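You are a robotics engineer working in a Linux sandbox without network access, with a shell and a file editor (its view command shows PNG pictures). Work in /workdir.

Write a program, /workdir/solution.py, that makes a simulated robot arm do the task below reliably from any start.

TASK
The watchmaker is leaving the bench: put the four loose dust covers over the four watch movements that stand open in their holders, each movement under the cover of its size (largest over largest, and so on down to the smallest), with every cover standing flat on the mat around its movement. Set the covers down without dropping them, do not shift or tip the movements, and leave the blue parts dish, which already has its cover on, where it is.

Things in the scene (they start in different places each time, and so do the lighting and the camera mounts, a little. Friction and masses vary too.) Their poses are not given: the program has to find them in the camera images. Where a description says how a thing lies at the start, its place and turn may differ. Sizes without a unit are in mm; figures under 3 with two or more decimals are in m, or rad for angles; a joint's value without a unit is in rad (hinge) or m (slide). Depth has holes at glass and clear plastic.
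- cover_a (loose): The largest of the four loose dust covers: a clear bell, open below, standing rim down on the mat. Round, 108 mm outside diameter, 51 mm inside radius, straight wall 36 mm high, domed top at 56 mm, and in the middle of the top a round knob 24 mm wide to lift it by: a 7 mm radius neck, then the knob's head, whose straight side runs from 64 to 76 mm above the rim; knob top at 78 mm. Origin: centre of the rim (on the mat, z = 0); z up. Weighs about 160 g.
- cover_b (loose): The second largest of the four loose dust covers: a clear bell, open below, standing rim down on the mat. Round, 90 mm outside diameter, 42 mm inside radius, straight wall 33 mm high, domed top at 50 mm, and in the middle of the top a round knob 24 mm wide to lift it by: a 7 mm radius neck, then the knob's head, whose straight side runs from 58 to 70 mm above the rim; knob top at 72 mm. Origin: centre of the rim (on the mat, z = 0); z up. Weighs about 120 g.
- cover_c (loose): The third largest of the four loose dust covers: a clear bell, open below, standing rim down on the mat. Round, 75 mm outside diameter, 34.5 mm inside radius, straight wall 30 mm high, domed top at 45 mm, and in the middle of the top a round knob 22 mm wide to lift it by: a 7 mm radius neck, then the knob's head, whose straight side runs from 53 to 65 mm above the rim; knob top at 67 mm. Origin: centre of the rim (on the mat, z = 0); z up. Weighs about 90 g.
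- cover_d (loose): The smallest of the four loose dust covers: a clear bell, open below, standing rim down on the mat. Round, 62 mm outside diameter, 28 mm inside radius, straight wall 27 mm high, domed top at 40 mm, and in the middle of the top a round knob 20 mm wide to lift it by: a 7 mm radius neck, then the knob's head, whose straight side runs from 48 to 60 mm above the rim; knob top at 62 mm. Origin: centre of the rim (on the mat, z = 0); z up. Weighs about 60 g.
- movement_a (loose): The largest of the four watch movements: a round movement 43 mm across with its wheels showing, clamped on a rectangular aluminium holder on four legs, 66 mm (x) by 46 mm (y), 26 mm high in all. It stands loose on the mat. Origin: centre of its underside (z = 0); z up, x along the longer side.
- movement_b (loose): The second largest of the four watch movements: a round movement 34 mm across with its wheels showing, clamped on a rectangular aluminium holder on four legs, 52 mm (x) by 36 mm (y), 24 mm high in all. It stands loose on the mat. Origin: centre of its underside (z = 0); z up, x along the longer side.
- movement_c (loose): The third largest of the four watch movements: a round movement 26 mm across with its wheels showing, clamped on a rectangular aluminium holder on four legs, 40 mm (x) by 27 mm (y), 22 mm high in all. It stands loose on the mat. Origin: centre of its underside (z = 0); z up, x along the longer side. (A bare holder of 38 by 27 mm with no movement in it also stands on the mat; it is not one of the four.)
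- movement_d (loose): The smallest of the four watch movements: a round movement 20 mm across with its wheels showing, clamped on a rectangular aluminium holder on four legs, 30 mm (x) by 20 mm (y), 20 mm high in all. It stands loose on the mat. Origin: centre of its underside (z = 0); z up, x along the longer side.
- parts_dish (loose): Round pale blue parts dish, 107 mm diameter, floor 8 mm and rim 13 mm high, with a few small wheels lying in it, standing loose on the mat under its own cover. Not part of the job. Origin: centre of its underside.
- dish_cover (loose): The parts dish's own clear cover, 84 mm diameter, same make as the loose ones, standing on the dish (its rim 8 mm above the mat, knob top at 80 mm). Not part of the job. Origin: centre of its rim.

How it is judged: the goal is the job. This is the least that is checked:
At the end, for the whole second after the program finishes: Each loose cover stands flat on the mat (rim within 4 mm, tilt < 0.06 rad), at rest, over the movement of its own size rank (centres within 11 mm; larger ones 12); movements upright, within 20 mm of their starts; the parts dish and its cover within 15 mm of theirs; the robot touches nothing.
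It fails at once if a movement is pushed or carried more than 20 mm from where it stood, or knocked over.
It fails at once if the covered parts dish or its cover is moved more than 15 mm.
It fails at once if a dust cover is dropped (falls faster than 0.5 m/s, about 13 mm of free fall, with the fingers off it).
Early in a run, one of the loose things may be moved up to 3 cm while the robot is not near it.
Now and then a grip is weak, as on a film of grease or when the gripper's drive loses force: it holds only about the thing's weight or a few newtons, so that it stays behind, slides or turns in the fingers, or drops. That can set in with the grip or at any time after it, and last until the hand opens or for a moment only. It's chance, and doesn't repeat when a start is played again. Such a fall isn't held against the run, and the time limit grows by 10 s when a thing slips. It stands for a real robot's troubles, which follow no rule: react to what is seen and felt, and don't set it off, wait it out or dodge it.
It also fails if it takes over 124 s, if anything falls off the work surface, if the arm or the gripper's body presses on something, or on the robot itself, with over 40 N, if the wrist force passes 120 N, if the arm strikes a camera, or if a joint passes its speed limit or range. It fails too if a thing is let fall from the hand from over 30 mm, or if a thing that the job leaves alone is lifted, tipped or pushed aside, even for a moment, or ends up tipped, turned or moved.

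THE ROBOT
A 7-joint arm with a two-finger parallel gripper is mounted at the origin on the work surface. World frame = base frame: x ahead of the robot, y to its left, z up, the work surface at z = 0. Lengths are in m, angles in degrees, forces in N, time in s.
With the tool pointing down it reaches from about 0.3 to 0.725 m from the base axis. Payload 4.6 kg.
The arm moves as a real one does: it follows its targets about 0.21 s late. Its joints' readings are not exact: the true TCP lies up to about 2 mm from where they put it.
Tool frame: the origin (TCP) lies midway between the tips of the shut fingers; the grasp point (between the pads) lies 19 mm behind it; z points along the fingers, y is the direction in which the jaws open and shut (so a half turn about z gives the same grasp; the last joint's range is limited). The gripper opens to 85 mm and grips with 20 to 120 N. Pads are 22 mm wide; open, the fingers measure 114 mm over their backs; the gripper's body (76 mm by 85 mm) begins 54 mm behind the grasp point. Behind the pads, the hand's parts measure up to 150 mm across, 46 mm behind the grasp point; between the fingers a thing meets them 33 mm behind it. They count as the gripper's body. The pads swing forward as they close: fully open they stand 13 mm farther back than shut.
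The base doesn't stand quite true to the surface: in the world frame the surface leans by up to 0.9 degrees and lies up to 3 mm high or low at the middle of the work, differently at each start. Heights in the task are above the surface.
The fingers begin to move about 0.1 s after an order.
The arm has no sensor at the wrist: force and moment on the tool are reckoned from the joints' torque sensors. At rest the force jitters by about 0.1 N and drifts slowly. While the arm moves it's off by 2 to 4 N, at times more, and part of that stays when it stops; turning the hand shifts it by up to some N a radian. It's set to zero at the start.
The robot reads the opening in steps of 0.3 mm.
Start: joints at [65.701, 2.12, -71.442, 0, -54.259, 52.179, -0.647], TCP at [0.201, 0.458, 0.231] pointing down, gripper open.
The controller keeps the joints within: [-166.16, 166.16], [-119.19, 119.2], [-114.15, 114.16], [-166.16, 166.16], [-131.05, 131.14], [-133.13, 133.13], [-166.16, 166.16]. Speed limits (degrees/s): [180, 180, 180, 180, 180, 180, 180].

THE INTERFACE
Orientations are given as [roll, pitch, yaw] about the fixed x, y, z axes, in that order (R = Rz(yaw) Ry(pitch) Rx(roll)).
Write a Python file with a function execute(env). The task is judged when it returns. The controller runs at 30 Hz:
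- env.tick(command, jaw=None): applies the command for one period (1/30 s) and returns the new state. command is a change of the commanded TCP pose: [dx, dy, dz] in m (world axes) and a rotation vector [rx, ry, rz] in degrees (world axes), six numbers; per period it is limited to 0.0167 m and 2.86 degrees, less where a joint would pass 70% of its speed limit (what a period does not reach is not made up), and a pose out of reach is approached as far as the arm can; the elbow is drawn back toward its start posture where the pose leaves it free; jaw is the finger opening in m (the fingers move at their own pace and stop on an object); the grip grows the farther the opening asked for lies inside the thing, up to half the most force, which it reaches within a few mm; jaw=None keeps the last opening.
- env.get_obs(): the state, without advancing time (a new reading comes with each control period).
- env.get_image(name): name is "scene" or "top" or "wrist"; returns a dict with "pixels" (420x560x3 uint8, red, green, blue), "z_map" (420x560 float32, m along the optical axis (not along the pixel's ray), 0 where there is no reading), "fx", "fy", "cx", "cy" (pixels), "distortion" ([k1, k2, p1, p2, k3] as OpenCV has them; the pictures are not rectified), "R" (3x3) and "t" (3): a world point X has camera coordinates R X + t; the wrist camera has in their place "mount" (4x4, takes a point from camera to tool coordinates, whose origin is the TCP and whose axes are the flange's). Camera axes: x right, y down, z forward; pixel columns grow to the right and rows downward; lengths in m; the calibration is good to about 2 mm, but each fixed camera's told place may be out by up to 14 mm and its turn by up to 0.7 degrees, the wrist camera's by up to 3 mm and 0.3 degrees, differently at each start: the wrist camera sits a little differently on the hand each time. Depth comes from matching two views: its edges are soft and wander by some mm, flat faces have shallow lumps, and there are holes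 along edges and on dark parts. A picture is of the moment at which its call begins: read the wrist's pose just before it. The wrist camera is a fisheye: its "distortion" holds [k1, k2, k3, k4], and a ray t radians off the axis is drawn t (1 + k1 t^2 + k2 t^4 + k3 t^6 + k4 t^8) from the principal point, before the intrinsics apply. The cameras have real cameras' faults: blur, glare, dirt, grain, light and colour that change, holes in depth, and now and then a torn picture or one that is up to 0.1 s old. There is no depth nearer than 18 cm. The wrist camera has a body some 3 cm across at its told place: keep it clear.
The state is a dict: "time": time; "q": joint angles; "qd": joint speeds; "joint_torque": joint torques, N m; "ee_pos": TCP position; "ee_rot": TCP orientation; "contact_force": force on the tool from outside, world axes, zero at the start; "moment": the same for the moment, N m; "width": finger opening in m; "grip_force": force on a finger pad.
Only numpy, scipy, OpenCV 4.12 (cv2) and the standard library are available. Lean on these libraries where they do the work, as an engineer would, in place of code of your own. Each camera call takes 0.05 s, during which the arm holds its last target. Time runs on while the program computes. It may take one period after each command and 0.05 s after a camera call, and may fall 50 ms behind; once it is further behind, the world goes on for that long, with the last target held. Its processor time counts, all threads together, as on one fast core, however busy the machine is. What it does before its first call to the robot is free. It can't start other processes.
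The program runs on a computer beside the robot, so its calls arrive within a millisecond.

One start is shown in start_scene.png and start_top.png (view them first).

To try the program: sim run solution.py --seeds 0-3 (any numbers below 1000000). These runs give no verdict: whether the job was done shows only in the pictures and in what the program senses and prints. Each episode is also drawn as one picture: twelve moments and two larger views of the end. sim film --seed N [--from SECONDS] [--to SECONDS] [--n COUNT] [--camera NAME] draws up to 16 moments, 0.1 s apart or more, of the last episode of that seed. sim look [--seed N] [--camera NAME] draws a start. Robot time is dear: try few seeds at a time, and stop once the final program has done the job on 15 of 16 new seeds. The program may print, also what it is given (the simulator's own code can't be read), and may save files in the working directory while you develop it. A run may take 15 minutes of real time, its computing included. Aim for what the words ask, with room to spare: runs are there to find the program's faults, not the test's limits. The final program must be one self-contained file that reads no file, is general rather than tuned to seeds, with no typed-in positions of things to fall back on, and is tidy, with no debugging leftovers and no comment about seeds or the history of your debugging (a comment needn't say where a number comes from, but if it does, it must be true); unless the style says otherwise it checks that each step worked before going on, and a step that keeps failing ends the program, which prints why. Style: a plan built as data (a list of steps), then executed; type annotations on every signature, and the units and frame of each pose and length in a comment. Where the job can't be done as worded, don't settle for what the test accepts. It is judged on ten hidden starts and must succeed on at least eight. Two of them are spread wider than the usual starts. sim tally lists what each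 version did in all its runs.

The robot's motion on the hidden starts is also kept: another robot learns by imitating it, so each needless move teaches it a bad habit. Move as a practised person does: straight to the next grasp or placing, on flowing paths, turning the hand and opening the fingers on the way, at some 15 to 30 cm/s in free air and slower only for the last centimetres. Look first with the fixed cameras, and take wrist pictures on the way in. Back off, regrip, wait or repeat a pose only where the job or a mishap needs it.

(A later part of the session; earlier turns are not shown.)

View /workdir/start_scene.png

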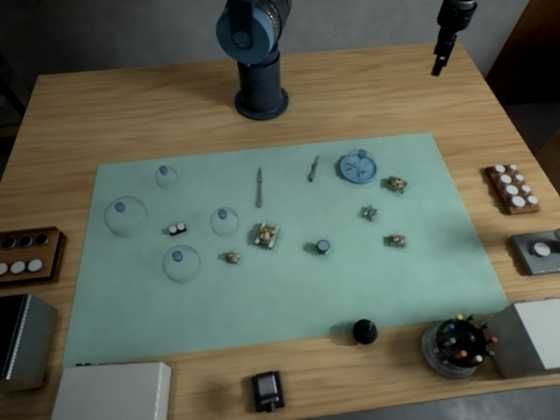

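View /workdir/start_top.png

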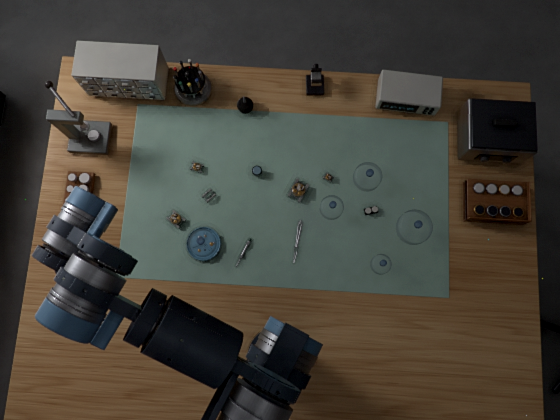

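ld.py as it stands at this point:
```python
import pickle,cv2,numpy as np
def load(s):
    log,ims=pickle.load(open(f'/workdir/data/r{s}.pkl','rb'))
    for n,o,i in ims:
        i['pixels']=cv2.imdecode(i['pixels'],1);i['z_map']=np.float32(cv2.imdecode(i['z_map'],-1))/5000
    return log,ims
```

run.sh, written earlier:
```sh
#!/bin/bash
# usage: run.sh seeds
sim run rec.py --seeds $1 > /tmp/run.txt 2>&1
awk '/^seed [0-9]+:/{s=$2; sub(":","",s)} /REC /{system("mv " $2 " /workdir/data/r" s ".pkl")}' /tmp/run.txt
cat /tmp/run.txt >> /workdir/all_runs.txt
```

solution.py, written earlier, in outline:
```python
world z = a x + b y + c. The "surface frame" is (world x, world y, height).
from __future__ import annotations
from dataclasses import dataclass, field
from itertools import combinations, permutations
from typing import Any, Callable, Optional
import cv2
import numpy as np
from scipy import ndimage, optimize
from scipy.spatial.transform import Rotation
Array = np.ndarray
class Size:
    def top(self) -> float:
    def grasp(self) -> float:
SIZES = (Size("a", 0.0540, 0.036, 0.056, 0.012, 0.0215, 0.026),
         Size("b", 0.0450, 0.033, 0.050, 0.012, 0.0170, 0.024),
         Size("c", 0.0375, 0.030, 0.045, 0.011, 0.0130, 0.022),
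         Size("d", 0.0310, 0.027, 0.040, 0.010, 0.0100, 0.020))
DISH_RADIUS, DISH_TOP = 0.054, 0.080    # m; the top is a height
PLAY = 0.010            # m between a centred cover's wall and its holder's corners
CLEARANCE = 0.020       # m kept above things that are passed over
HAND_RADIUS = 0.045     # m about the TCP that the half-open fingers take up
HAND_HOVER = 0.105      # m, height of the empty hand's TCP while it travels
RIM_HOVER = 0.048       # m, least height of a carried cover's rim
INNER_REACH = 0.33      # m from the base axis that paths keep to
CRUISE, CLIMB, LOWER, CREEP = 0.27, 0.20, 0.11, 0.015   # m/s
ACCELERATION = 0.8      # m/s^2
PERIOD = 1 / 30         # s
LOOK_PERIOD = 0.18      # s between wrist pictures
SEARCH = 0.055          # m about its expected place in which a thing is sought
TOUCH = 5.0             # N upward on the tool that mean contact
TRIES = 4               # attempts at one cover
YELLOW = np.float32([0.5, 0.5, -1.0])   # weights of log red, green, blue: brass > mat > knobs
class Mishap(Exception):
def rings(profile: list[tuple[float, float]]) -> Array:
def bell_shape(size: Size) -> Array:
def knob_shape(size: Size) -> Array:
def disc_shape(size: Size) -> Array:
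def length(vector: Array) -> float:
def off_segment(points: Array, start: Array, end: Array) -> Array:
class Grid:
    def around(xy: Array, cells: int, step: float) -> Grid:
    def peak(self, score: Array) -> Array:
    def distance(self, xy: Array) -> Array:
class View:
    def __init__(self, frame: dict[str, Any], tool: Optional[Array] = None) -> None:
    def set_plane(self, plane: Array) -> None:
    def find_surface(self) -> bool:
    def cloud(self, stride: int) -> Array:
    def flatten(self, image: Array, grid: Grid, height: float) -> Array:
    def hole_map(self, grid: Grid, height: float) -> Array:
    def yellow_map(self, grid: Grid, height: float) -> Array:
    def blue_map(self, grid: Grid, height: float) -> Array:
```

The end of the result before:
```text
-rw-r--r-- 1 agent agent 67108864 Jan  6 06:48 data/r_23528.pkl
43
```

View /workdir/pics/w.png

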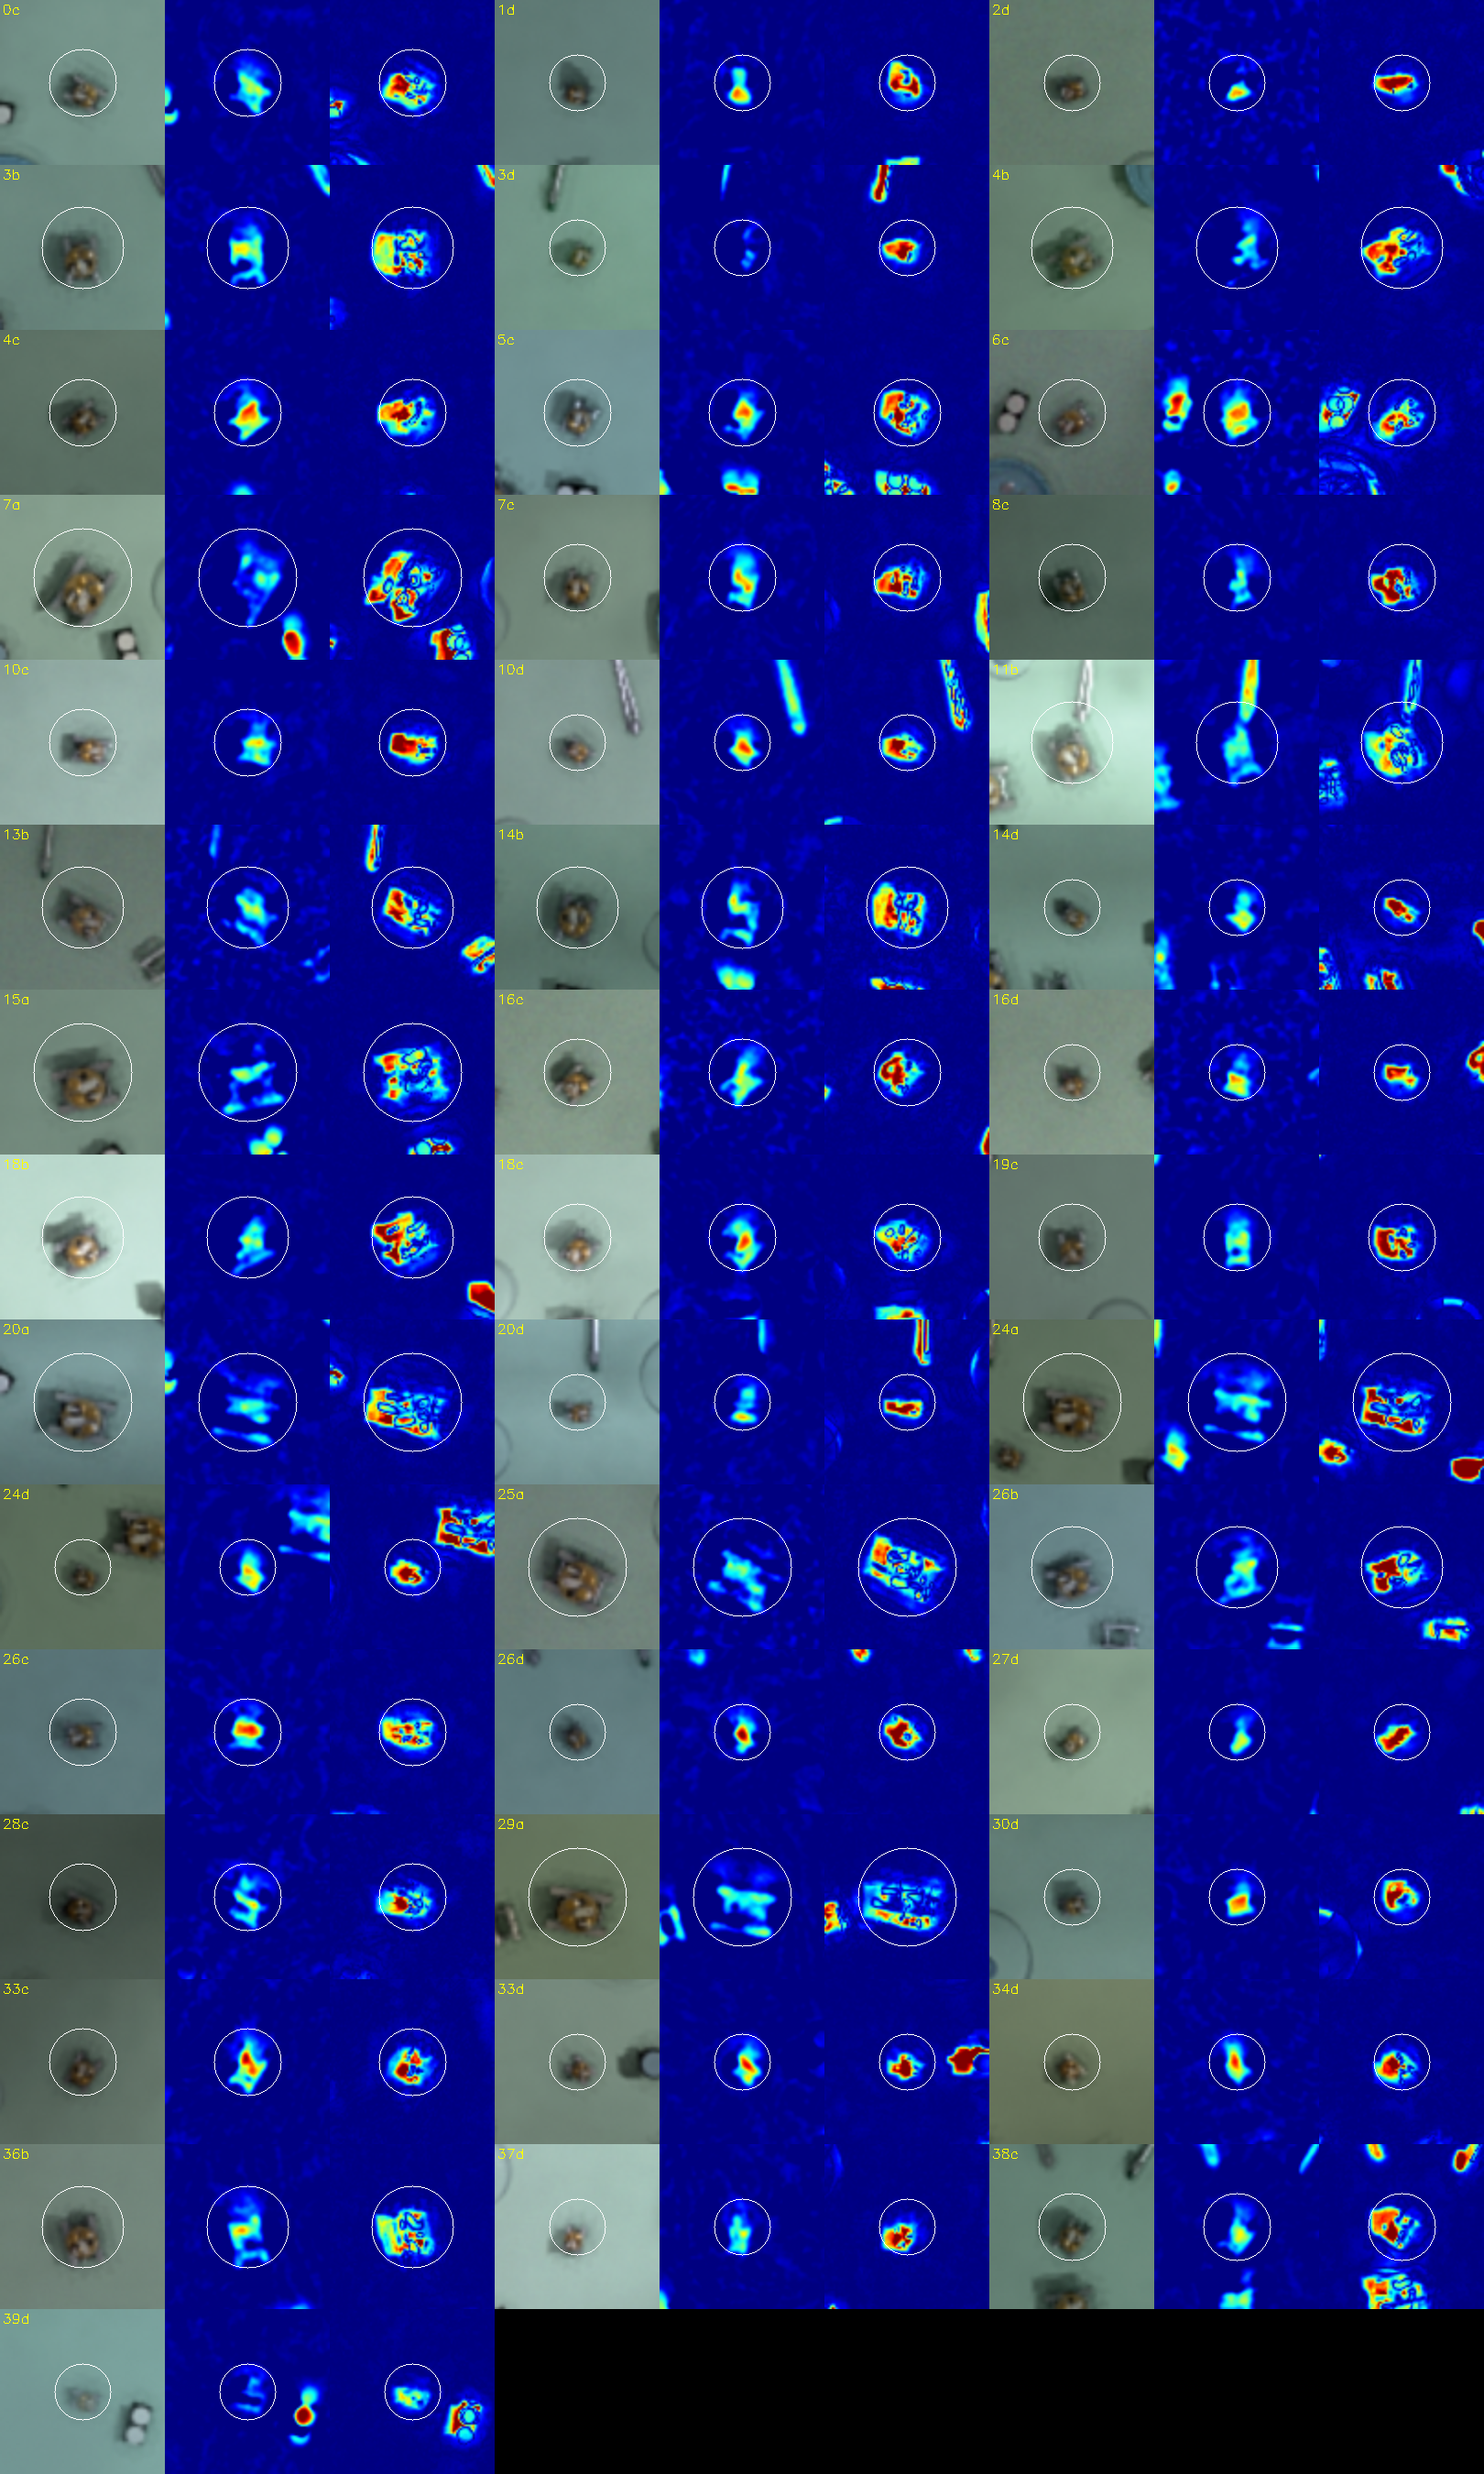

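```bash
cd /workdir; for s in 12 31 22 27; do ./run.sh $s; grep -v "SIGHT.*\[.*\[\|LOAD" /tmp/run.txt; done
cat > pl.py <<'E'
import sys;from ld import *
log,ims=load(sys.argv[1]);t0,t1=(float(sys.argv[2]),float(sys.argv[3])) if len(sys.argv)>2 else (0,log[-1][2]['time'])
t=np.array([o['time'] for _,_,o in log]);p=np.array([o['ee_pos'] for _,_,o in log]);v=np.gradient(p,t,axis=0)
S=[('vxy',np.hypot(v[:,0],v[:,1]),0,.35),('vz',v[:,2],-.25,.25),('z',p[:,2],0,.2),('fz',np.array([o['contact_force'][2] for _,_,o in log]),-10,40),('w',np.array([o['width'] for _,_,o in log]),0,.06),('grip',np.array([o['grip_force'] for _,_,o in log]),0,80)]
im=np.full((170*len(S),1700,3),255,np.uint8)
for k,(n,y,a,b) in enumerate(S):
    for s in range(int(t0),int(t1)+1):
        x=int((s-t0)/(t1-t0)*1700);cv2.line(im,(x,k*170),(x,k*170+160),(220,220,220));cv2.putText(im,str(s),(x,k*170+168),0,.35,(0,0,0))
    z=int(k*170+160+160*a/(b-a));cv2.line(im,(0,z),(1700,z),(180,180,180))
    cv2.polylines(im,[np.int32(np.c_[(t-t0)/(t1-t0)*1700,k*170+160-160*(y-a)/(b-a)])],False,(200,0,0),1,cv2.LINE_AA);cv2.putText(im,f'{n} {a}..{b}',(5,k*170+15),0,.5,(0,0,200))
cv2.imwrite('pics/p.png',im)
E
python3 pl.py 12
```

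View /workdir/pics/p.png

```text
seed 12: ran (28.23 s, 0.52 s of it while the program computed)
  peaks (forces smoothed over 0.04 s; joint_speed as a share of its limit): {'wrist_N': 26.45, 'joint_speed': 0.31}
  printed:
    GRIP 4.76 0.022889999999999997 21.27734019770287 0.054584537947451
    TOUCH 7.74 0.0003 [ 1.1 -6.4] [-0.2 -0.1]
    CHECK 8.21 [0.0065212989240375765] [0. 0.]
    cover b stands 6.5 mm off its movement's centre
    GRIP 11.04 0.022889999999999997 20.617385122168344 0.06062795925022711
    TOUCH 14.22 0.0003 [ 3.1 -1. ] [-0.2  0.1]
    CHECK 14.69 [0.0036930378206738684] [0.5 0. ]
    cover a stands 3.7 mm off its movement's centre
    GRIP 17.62 0.020928 18.169510077062192 0.049690093224381934
    TOUCH 20.23 0.0002 [0. 0.] [-0.3 -0.2]
    CHECK 20.69 [0.001118033988749871] [0.5 1. ]
    cover c stands 1.1 mm off its movement's centre
    GRIP 22.88 0.018966 19.840424286594498 0.04460828878760412
    TOUCH 25.43 0.0002 [0. 0.] [-0.3 -0.4]
    CHECK 25.89 [0.0014142135623730963] [1. 1.]
    cover d stands 1.4 mm off its movement's centre
    all four covers are on after 26.5 s
    REC /workdir/data/r_2296.pkl
seed 12 drawn, picture: /workdir/pics/film_43_12.png
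1 run
seed 31: ran (31.77 s, 0.45 s of it while the program computed)
  peaks (forces smoothed over 0.04 s; joint_speed as a share of its limit): {'wrist_N': 32.57, 'joint_speed': 0.25}
  printed:
    GRIP 5.62 0.022889999999999997 22.327220313018188 0.060620488617537875
    TOUCH 9.16 -0.0 [0. 0.] [-0.2 -0.1]
    CHECK 9.62 [0.0004999999999999449] [0.5 0. ]
    cover a stands 0.5 mm off its movement's centre
    GRIP 12.32 0.020928 19.02938512776018 0.04953168112938446
    TOUCH 16.44 0.0003 [0. 0.] [-0.2 -0.5]
    CHECK 16.91 [0.0007071067811865482] [0.5 0.5]
    cover c stands 0.7 mm off its movement's centre
    GRIP 19.68 0.018966 19.562028392683715 0.04451425276949365
    TOUCH 22.26 0.0002 [-4.6 -7.7] [-0.2 -0.2]
    CHECK 22.73 [0.0087542732261607] [0.5 0. ]
    cover d stands 8.8 mm off its movement's centre
    GRIP 25.56 0.022889999999999997 21.14579674496781 0.054597220217735505
    TOUCH 29.06 0.0002 [4.2 7.4] [-0.3 -0.3]
    CHECK 29.52 [0.009503259978790988] [1.  0.5]
    cover b stands 9.5 mm off its movement's centre
    all four covers are on after 30.1 s
    REC /workdir/data/r_59540.pkl
seed 31 drawn, picture: /workdir/pics/film_44_31.png
1 run
seed 22: ran (29.55 s, 0.5 s of it while the program computed)
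  peaks (forces smoothed over 0.04 s; joint_speed as a share of its limit): {'wrist_N': 30.56, 'joint_speed': 0.25}
  printed:
    GRIP 3.97 0.022889999999999997 22.47743760706726 0.054532698320984084
    TOUCH 6.32 0.0002 [0. 0.] [-0.3  0.2]
    CHECK 6.78 [0.0] [0. 0.]
    cover b stands 0.0 mm off its movement's centre
    GRIP 9.03 0.018966 21.279620712609812 0.04456225395789047
    TOUCH 11.87 0.0001 [-3.7 -0.3] [-0.3 -0. ]
    CHECK 12.33 [0.0032502737801575867] [0.5 0. ]
    cover d stands 3.3 mm off its movement's centre
    GRIP 16.37 0.020928 18.990013719637773 0.04963578300031136
    TOUCH 18.95 0.0001 [0. 0.] [-0.3 -0.2]
    CHECK 19.42 [0.0010000000000000009] [1. 0.]
    cover c stands 1.0 mm off its movement's centre
    GRIP 21.53 0.022889999999999997 21.149622523225844 0.06060121684344781
    TOUCH 26.83 0.0 [ 7.4 -3.8] [-0.1  0.1]
    CHECK 27.3 [0.008763415824906747] [0.5 0. ]
    cover a stands 8.8 mm off its movement's centre
    all four covers are on after 27.9 s
    REC /workdir/data/r_9991.pkl
seed 22 drawn, picture: /workdir/pics/film_45_22.png
1 run
seed 27: ran (31.87 s, 0.49 s of it while the program computed)
  peaks (forces smoothed over 0.04 s; joint_speed as a share of its limit): {'wrist_N': 29.8, 'joint_speed': 0.3}
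  printed:
    GRIP 4.91 0.018966 21.706681802024832 0.04462855713891733
    TOUCH 8.28 0.0002 [0. 0.] [-0.2 -0.3]
    CHECK 8.74 [0.0010000000000000009] [1. 0.]
    cover d stands 1.0 mm off its movement's centre
    GRIP 11.31 0.022889999999999997 23.351714538357555 0.0606505239069329
    TOUCH 16.29 0.0006 [0. 0.] [-0.4  0.2]
    CHECK 16.76 [0.000500000000000056] [ 0.  -0.5]
    cover a stands 0.5 mm off its movement's centre
    GRIP 19.59 0.020928 20.10838681382438 0.049644480454165474
    TOUCH 22.43 0.0002 [0. 0.] [-0.3 -0.2]
    CHECK 22.89 [0.0014999999999999458] [1.5 0. ]
    cover c stands 1.5 mm off its movement's centre
    GRIP 25.38 0.022889999999999997 22.956734678009525 0.05467912658850498
    TOUCH 29.14 0.0003 [0. 0.] [-0.3 -0.4]
    CHECK 29.61 [0.0011180339887498958] [1.  0.5]
    cover b stands 1.1 mm off its movement's centre
    all four covers are on after 30.2 s
    REC /workdir/data/r_74217.pkl
seed 27 drawn, picture: /workdir/pics/film_46_27.png
1 run
```

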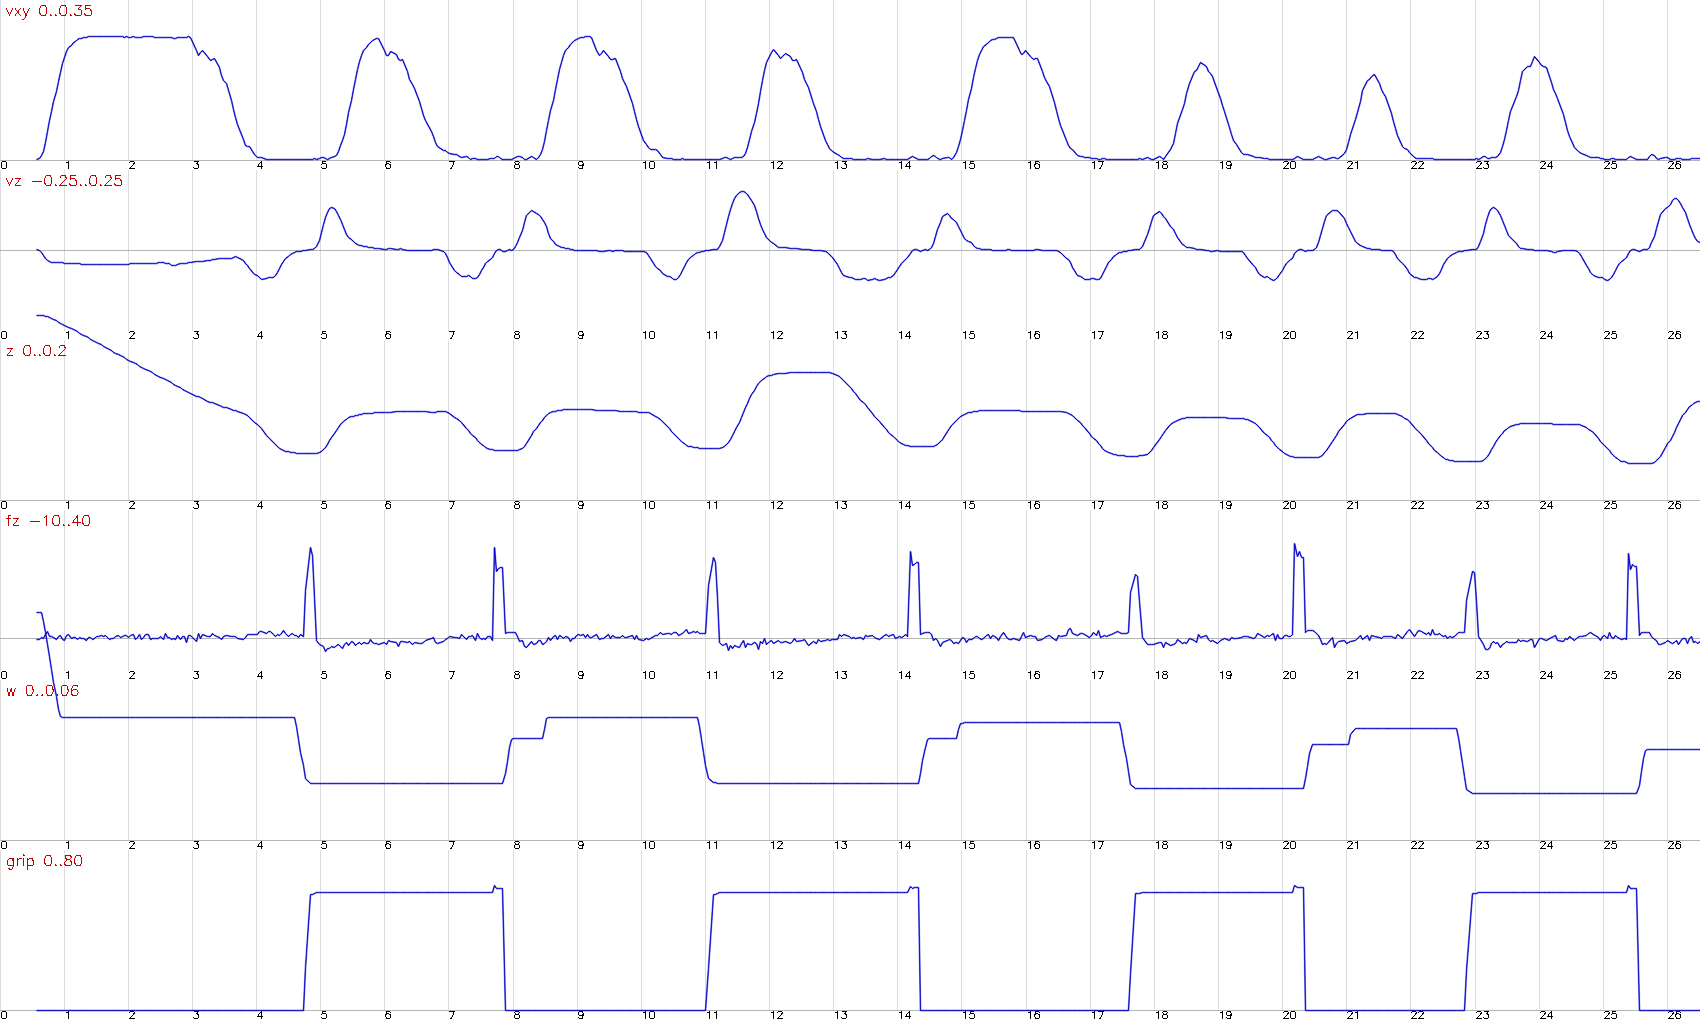

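```bash
cd /workdir; cat > t5.py <<'E'
from ld import *
from solution import *
import time
for s,order in ((12,'bacd'),(27,'dacb'),(31,'acdb')):
    log,ims=load(s);k=-1;prev=False;n=0
    for nm,o,im in ims:
        if nm!='wrist':continue
        hold=o['grip_force']>10
        if hold and not prev:k+=1;n=0
        prev=hold
        if not hold:continue
        n+=1
        if n%3!=1:continue
        z=SIZES['abcd'.index(order[k])];v=View(im,np.eye(4));out=[]
        for sl in np.arange(-.009,.013,.003):
            T=np.diag([1.,-1,-1,1]);T[2,3]=z.grasp+sl
            v.pose=np.linalg.inv(T)@im['mount']
            kn,kb=v.fit(v.blue_map,knob_shape(z),np.zeros(2),.012)
            b,bb=v.fit(v.hole_map,bell_shape(z),kn,.006,.0005,.002)
            out.append((kb,bb,(b-kn)[0]*1000))
        out=np.array(out);print(s,z.name,round(o['ee_pos'][2],3),'knob',out[:,0].round(2),'bell',out[:,1].round(2),'d',out[3,2].round(1))
E
python3 t5.py
```

```text
12 b 0.058 knob [0.12 0.14 0.17 0.18 0.19 0.18 0.17 0.15] bell [0.26 0.31 0.41 0.51 0.5  0.4  0.32 0.27] d 0.0
12 b 0.11 knob [0.1  0.12 0.15 0.17 0.19 0.2  0.19 0.18] bell [0.28 0.27 0.36 0.48 0.5  0.41 0.32 0.27] d 0.0
12 b 0.11 knob [0.13 0.15 0.18 0.2  0.21 0.21 0.2  0.19] bell [0.27 0.3  0.38 0.5  0.52 0.42 0.34 0.29] d -0.5
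12 a 0.064 knob [0.12 0.14 0.17 0.19 0.21 0.2  0.19 0.16] bell [0.25 0.29 0.37 0.51 0.49 0.36 0.28 0.25] d -0.5
12 a 0.159 knob [0.1  0.12 0.15 0.18 0.2  0.2  0.19 0.17] bell [0.23 0.27 0.34 0.47 0.48 0.37 0.29 0.24] d 0.0
12 a 0.158 knob [0.1  0.13 0.15 0.18 0.2  0.2  0.19 0.17] bell [0.26 0.28 0.35 0.47 0.49 0.4  0.31 0.26] d -0.5
12 a 0.116 knob [0.11 0.12 0.15 0.17 0.19 0.2  0.19 0.17] bell [0.26 0.29 0.34 0.48 0.49 0.39 0.3  0.25] d -0.5
12 c 0.055 knob [0.13 0.16 0.19 0.2  0.21 0.2  0.18 0.16] bell [0.29 0.35 0.44 0.52 0.51 0.43 0.35 0.3 ] d -1.0
12 c 0.087 knob [0.11 0.13 0.16 0.17 0.18 0.19 0.18 0.17] bell [0.28 0.33 0.43 0.51 0.51 0.44 0.36 0.31] d -0.5
12 c 0.104 knob [0.12 0.14 0.16 0.17 0.19 0.19 0.18 0.17] bell [0.29 0.33 0.42 0.51 0.51 0.44 0.36 0.3 ] d -0.5
12 c 0.102 knob [0.11 0.13 0.15 0.17 0.18 0.18 0.17 0.16] bell [0.28 0.33 0.42 0.51 0.51 0.44 0.36 0.3 ] d -0.5
12 d 0.048 knob [0.16 0.18 0.19 0.19 0.19 0.17 0.16 0.14] bell [0.34 0.39 0.46 0.5  0.5  0.43 0.37 0.31] d -0.5
12 d 0.095 knob [0.14 0.15 0.17 0.17 0.17 0.17 0.16 0.15] bell [0.32 0.38 0.45 0.5  0.51 0.47 0.39 0.34] d -1.0
12 d 0.094 knob [0.14 0.16 0.17 0.17 0.17 0.17 0.16 0.15] bell [0.32 0.38 0.45 0.5  0.5  0.46 0.39 0.33] d -0.5
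27 d 0.045 knob [0.14 0.16 0.16 0.16 0.15 0.14 0.12 0.11] bell [0.36 0.42 0.47 0.5  0.48 0.41 0.35 0.31] d -0.5
27 d 0.093 knob [0.13 0.15 0.15 0.16 0.15 0.14 0.13 0.11] bell [0.34 0.4  0.47 0.51 0.49 0.44 0.37 0.32] d -0.5
27 d 0.092 knob [0.13 0.15 0.16 0.16 0.16 0.14 0.13 0.11] bell [0.33 0.4  0.47 0.51 0.49 0.43 0.37 0.32] d 0.0
27 a 0.065 knob [0.13 0.15 0.17 0.18 0.18 0.17 0.15 0.13] bell [0.26 0.3  0.41 0.52 0.45 0.34 0.28 0.24] d 0.5
27 a 0.159 knob [0.12 0.13 0.14 0.15 0.15 0.15 0.14 0.13] bell [0.25 0.29 0.39 0.49 0.44 0.35 0.27 0.24] d 0.5
27 a 0.131 knob [0.13 0.15 0.17 0.19 0.2  0.19 0.18 0.16] bell [0.26 0.3  0.39 0.5  0.45 0.36 0.29 0.25] d 0.5
27 c 0.048 knob [0.12 0.14 0.16 0.17 0.16 0.15 0.14 0.12] bell [0.32 0.39 0.47 0.53 0.48 0.39 0.32 0.28] d 0.0
27 c 0.097 knob [0.12 0.13 0.15 0.16 0.16 0.16 0.14 0.13] bell [0.31 0.38 0.46 0.51 0.48 0.4  0.33 0.29] d 0.0
27 c 0.098 knob [0.12 0.14 0.16 0.17 0.17 0.16 0.15 0.13] bell [0.29 0.37 0.46 0.52 0.49 0.41 0.35 0.3 ] d -0.5
27 b 0.056 knob [0.12 0.14 0.16 0.18 0.18 0.17 0.15 0.13] bell [0.28 0.34 0.45 0.53 0.47 0.37 0.31 0.26] d 0.5
27 b 0.103 knob [0.12 0.14 0.16 0.17 0.17 0.16 0.15 0.13] bell [0.27 0.32 0.4  0.49 0.47 0.38 0.31 0.27] d 0.0
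27 b 0.105 knob [0.11 0.14 0.16 0.18 0.18 0.17 0.15 0.13] bell [0.28 0.33 0.43 0.51 0.47 0.38 0.31 0.28] d 0.0
31 a 0.059 knob [0.1  0.12 0.13 0.15 0.16 0.16 0.15 0.14] bell [0.25 0.29 0.39 0.51 0.46 0.36 0.28 0.24] d -0.5
31 a 0.109 knob [0.09 0.1  0.12 0.13 0.15 0.15 0.15 0.14] bell [0.26 0.29 0.37 0.48 0.48 0.37 0.29 0.25] d 0.0
31 a 0.11 knob [0.1  0.1  0.12 0.14 0.15 0.16 0.15 0.14] bell [0.26 0.29 0.37 0.49 0.48 0.37 0.29 0.25] d 0.0
31 c 0.047 knob [0.1  0.12 0.13 0.15 0.15 0.15 0.14 0.12] bell [0.32 0.37 0.45 0.51 0.48 0.4  0.33 0.29] d -0.5
31 c 0.094 knob [0.11 0.12 0.13 0.14 0.15 0.14 0.14 0.12] bell [0.3  0.36 0.44 0.51 0.5  0.43 0.35 0.3 ] d -0.5
31 c 0.097 knob [0.11 0.12 0.14 0.15 0.15 0.15 0.14 0.13] bell [0.3  0.35 0.44 0.51 0.5  0.43 0.35 0.3 ] d -0.5
31 d 0.046 knob [0.13 0.15 0.16 0.16 0.16 0.15 0.14 0.12] bell [0.34 0.4  0.46 0.5  0.49 0.43 0.37 0.31] d -0.5
31 d 0.095 knob [0.11 0.12 0.13 0.13 0.13 0.13 0.12 0.11] bell [0.32 0.38 0.46 0.5  0.5  0.45 0.38 0.33] d -0.5
31 d 0.095 knob [0.12 0.13 0.14 0.14 0.13 0.13 0.12 0.11] bell [0.31 0.37 0.44 0.49 0.49 0.43 0.38 0.33] d 0.0
31 b 0.059 knob [0.11 0.13 0.15 0.17 0.18 0.18 0.17 0.15] bell [0.27 0.32 0.41 0.51 0.49 0.39 0.31 0.27] d 0.0
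31 b 0.14 knob [0.1  0.12 0.14 0.16 0.16 0.16 0.16 0.15] bell [0.27 0.31 0.39 0.48 0.48 0.39 0.33 0.28] d 0.0
31 b 0.14 knob [0.1  0.12 0.13 0.15 0.16 0.17 0.16 0.15] bell [0.27 0.31 0.38 0.45 0.46 0.4  0.33 0.28] d 0.0
31 b 0.097 knob [0.12 0.13 0.15 0.16 0.18 0.18 0.17 0.16] bell [0.27 0.31 0.38 0.45 0.45 0.39 0.33 0.28] d 0.0
```

```bash
cd /workdir; ./run.sh 40-45;  grep -v "SIGHT.*\[.*\[\|LOAD\|CHECK\|GRIP\|REC\|printed\|drawn" /tmp/run.txt
```

```text
seed 40: ran (32.17 s, 0.51 s of it while the program computed)
  peaks (forces smoothed over 0.04 s; joint_speed as a share of its limit): {'wrist_N': 27.67, 'joint_speed': 0.28}
    4.3 s, cover b, carry: the knob is not between the fingers
    TOUCH 9.3 0.0004 [0. 0.] [-0.3 -0.2]
    cover b stands 1.5 mm off its movement's centre
    TOUCH 16.0 0.0001 [0. 0.] [-0.4 -0.2]
    cover a stands 0.7 mm off its movement's centre
    TOUCH 22.57 0.0001 [0. 0.] [-0.4 -0. ]
    cover c stands 1.0 mm off its movement's centre
    TOUCH 29.35 -0.0025 [0. 0.] [-0.8  0.1]
    cover d stands 6.1 mm off its movement's centre
    all four covers are on after 30.4 s
seed 41: ran (30.96 s, 0.53 s of it while the program computed)
  peaks (forces smoothed over 0.04 s; joint_speed as a share of its limit): {'wrist_N': 30.03, 'joint_speed': 0.29}
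    TOUCH 5.9 0.0002 [0. 0.] [-0.3 -0.2]
    cover a stands 0.5 mm off its movement's centre
    10.2 s, cover b, carry: the knob is not between the fingers
    TOUCH 14.38 -0.006 [0. 0.] [-0.3 -0.1]
    cover b stands 0.0 mm off its movement's centre
    TOUCH 21.83 0.0003 [0. 0.] [-0.4 -0.3]
    cover d stands 1.1 mm off its movement's centre
    TOUCH 28.17 0.0001 [0. 0.] [-0.3  0. ]
    cover c stands 1.0 mm off its movement's centre
    all four covers are on after 29.2 s
seed 42: ran (30.02 s, 0.47 s of it while the program computed)
  peaks (forces smoothed over 0.04 s; joint_speed as a share of its limit): {'wrist_N': 35.5, 'joint_speed': 0.28}
    TOUCH 6.62 0.0019 [0. 0.] [-0.4 -0.2]
    cover a stands 0.7 mm off its movement's centre
    TOUCH 12.93 0.0001 [0. 0.] [-0.3 -0.1]
    cover b stands 0.7 mm off its movement's centre
    TOUCH 20.02 0.0002 [0. 0.] [-0.3  0. ]
    cover c stands 0.7 mm off its movement's centre
    TOUCH 27.28 0.0016 [0. 0.] [-0.2 -0.3]
    cover d stands 1.1 mm off its movement's centre
    all four covers are on after 28.3 s
seed 43: ran (31.5 s, 0.45 s of it while the program computed)
  peaks (forces smoothed over 0.04 s; joint_speed as a share of its limit): {'wrist_N': 34.63, 'joint_speed': 0.28}
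    TOUCH 7.2 0.0002 [0. 0.] [-0.2  0.3]
    cover a stands 0.7 mm off its movement's centre
    TOUCH 14.63 0.0 [0. 0.] [-0.4 -0.2]
    cover b stands 1.0 mm off its movement's centre
    TOUCH 21.17 0.0002 [0. 0.] [-0.3 -0.2]
    cover c stands 1.0 mm off its movement's centre
    TOUCH 28.73 0.0005 [0. 0.] [-0.4 -0.4]
    cover d stands 0.7 mm off its movement's centre
    all four covers are on after 29.8 s
seed 44: ran (30.52 s, 0.49 s of it while the program computed)
  peaks (forces smoothed over 0.04 s; joint_speed as a share of its limit): {'wrist_N': 38.56, 'joint_speed': 0.22}
    TOUCH 8.57 0.0003 [0. 0.] [-0.2 -0.3]
    cover b stands 0.0 mm off its movement's centre
    TOUCH 14.29 0.0001 [0. 0.] [-0.2 -0.2]
    cover d stands 0.5 mm off its movement's centre
    TOUCH 20.71 0.0001 [0. 0.] [-0.2 -0.1]
    cover c stands 0.5 mm off its movement's centre
    TOUCH 27.81 0.0001 [0. 0.] [-0.3 -0.2]
    cover a stands 0.5 mm off its movement's centre
    all four covers are on after 28.8 s
seed 45: ran (28.9 s, 0.55 s of it while the program computed)
  peaks (forces smoothed over 0.04 s; joint_speed as a share of its limit): {'wrist_N': 32.84, 'joint_speed': 0.21}
    TOUCH 6.58 0.0001 [0. 0.] [-0.4 -0.2]
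    cover c stands 1.6 mm off its movement's centre
    TOUCH 13.86 0.0002 [0. 0.] [-0.5 -0.2]
    cover a stands 0.5 mm off its movement's centre
    TOUCH 20.59 0.0003 [0. 0.] [-0.4 -0. ]
    cover d stands 1.8 mm off its movement's centre
    TOUCH 26.19 0.0002 [0. 0.] [-0.3 -0.1]
    cover b stands 1.1 mm off its movement's centre
    all four covers are on after 27.2 s
6 run
```

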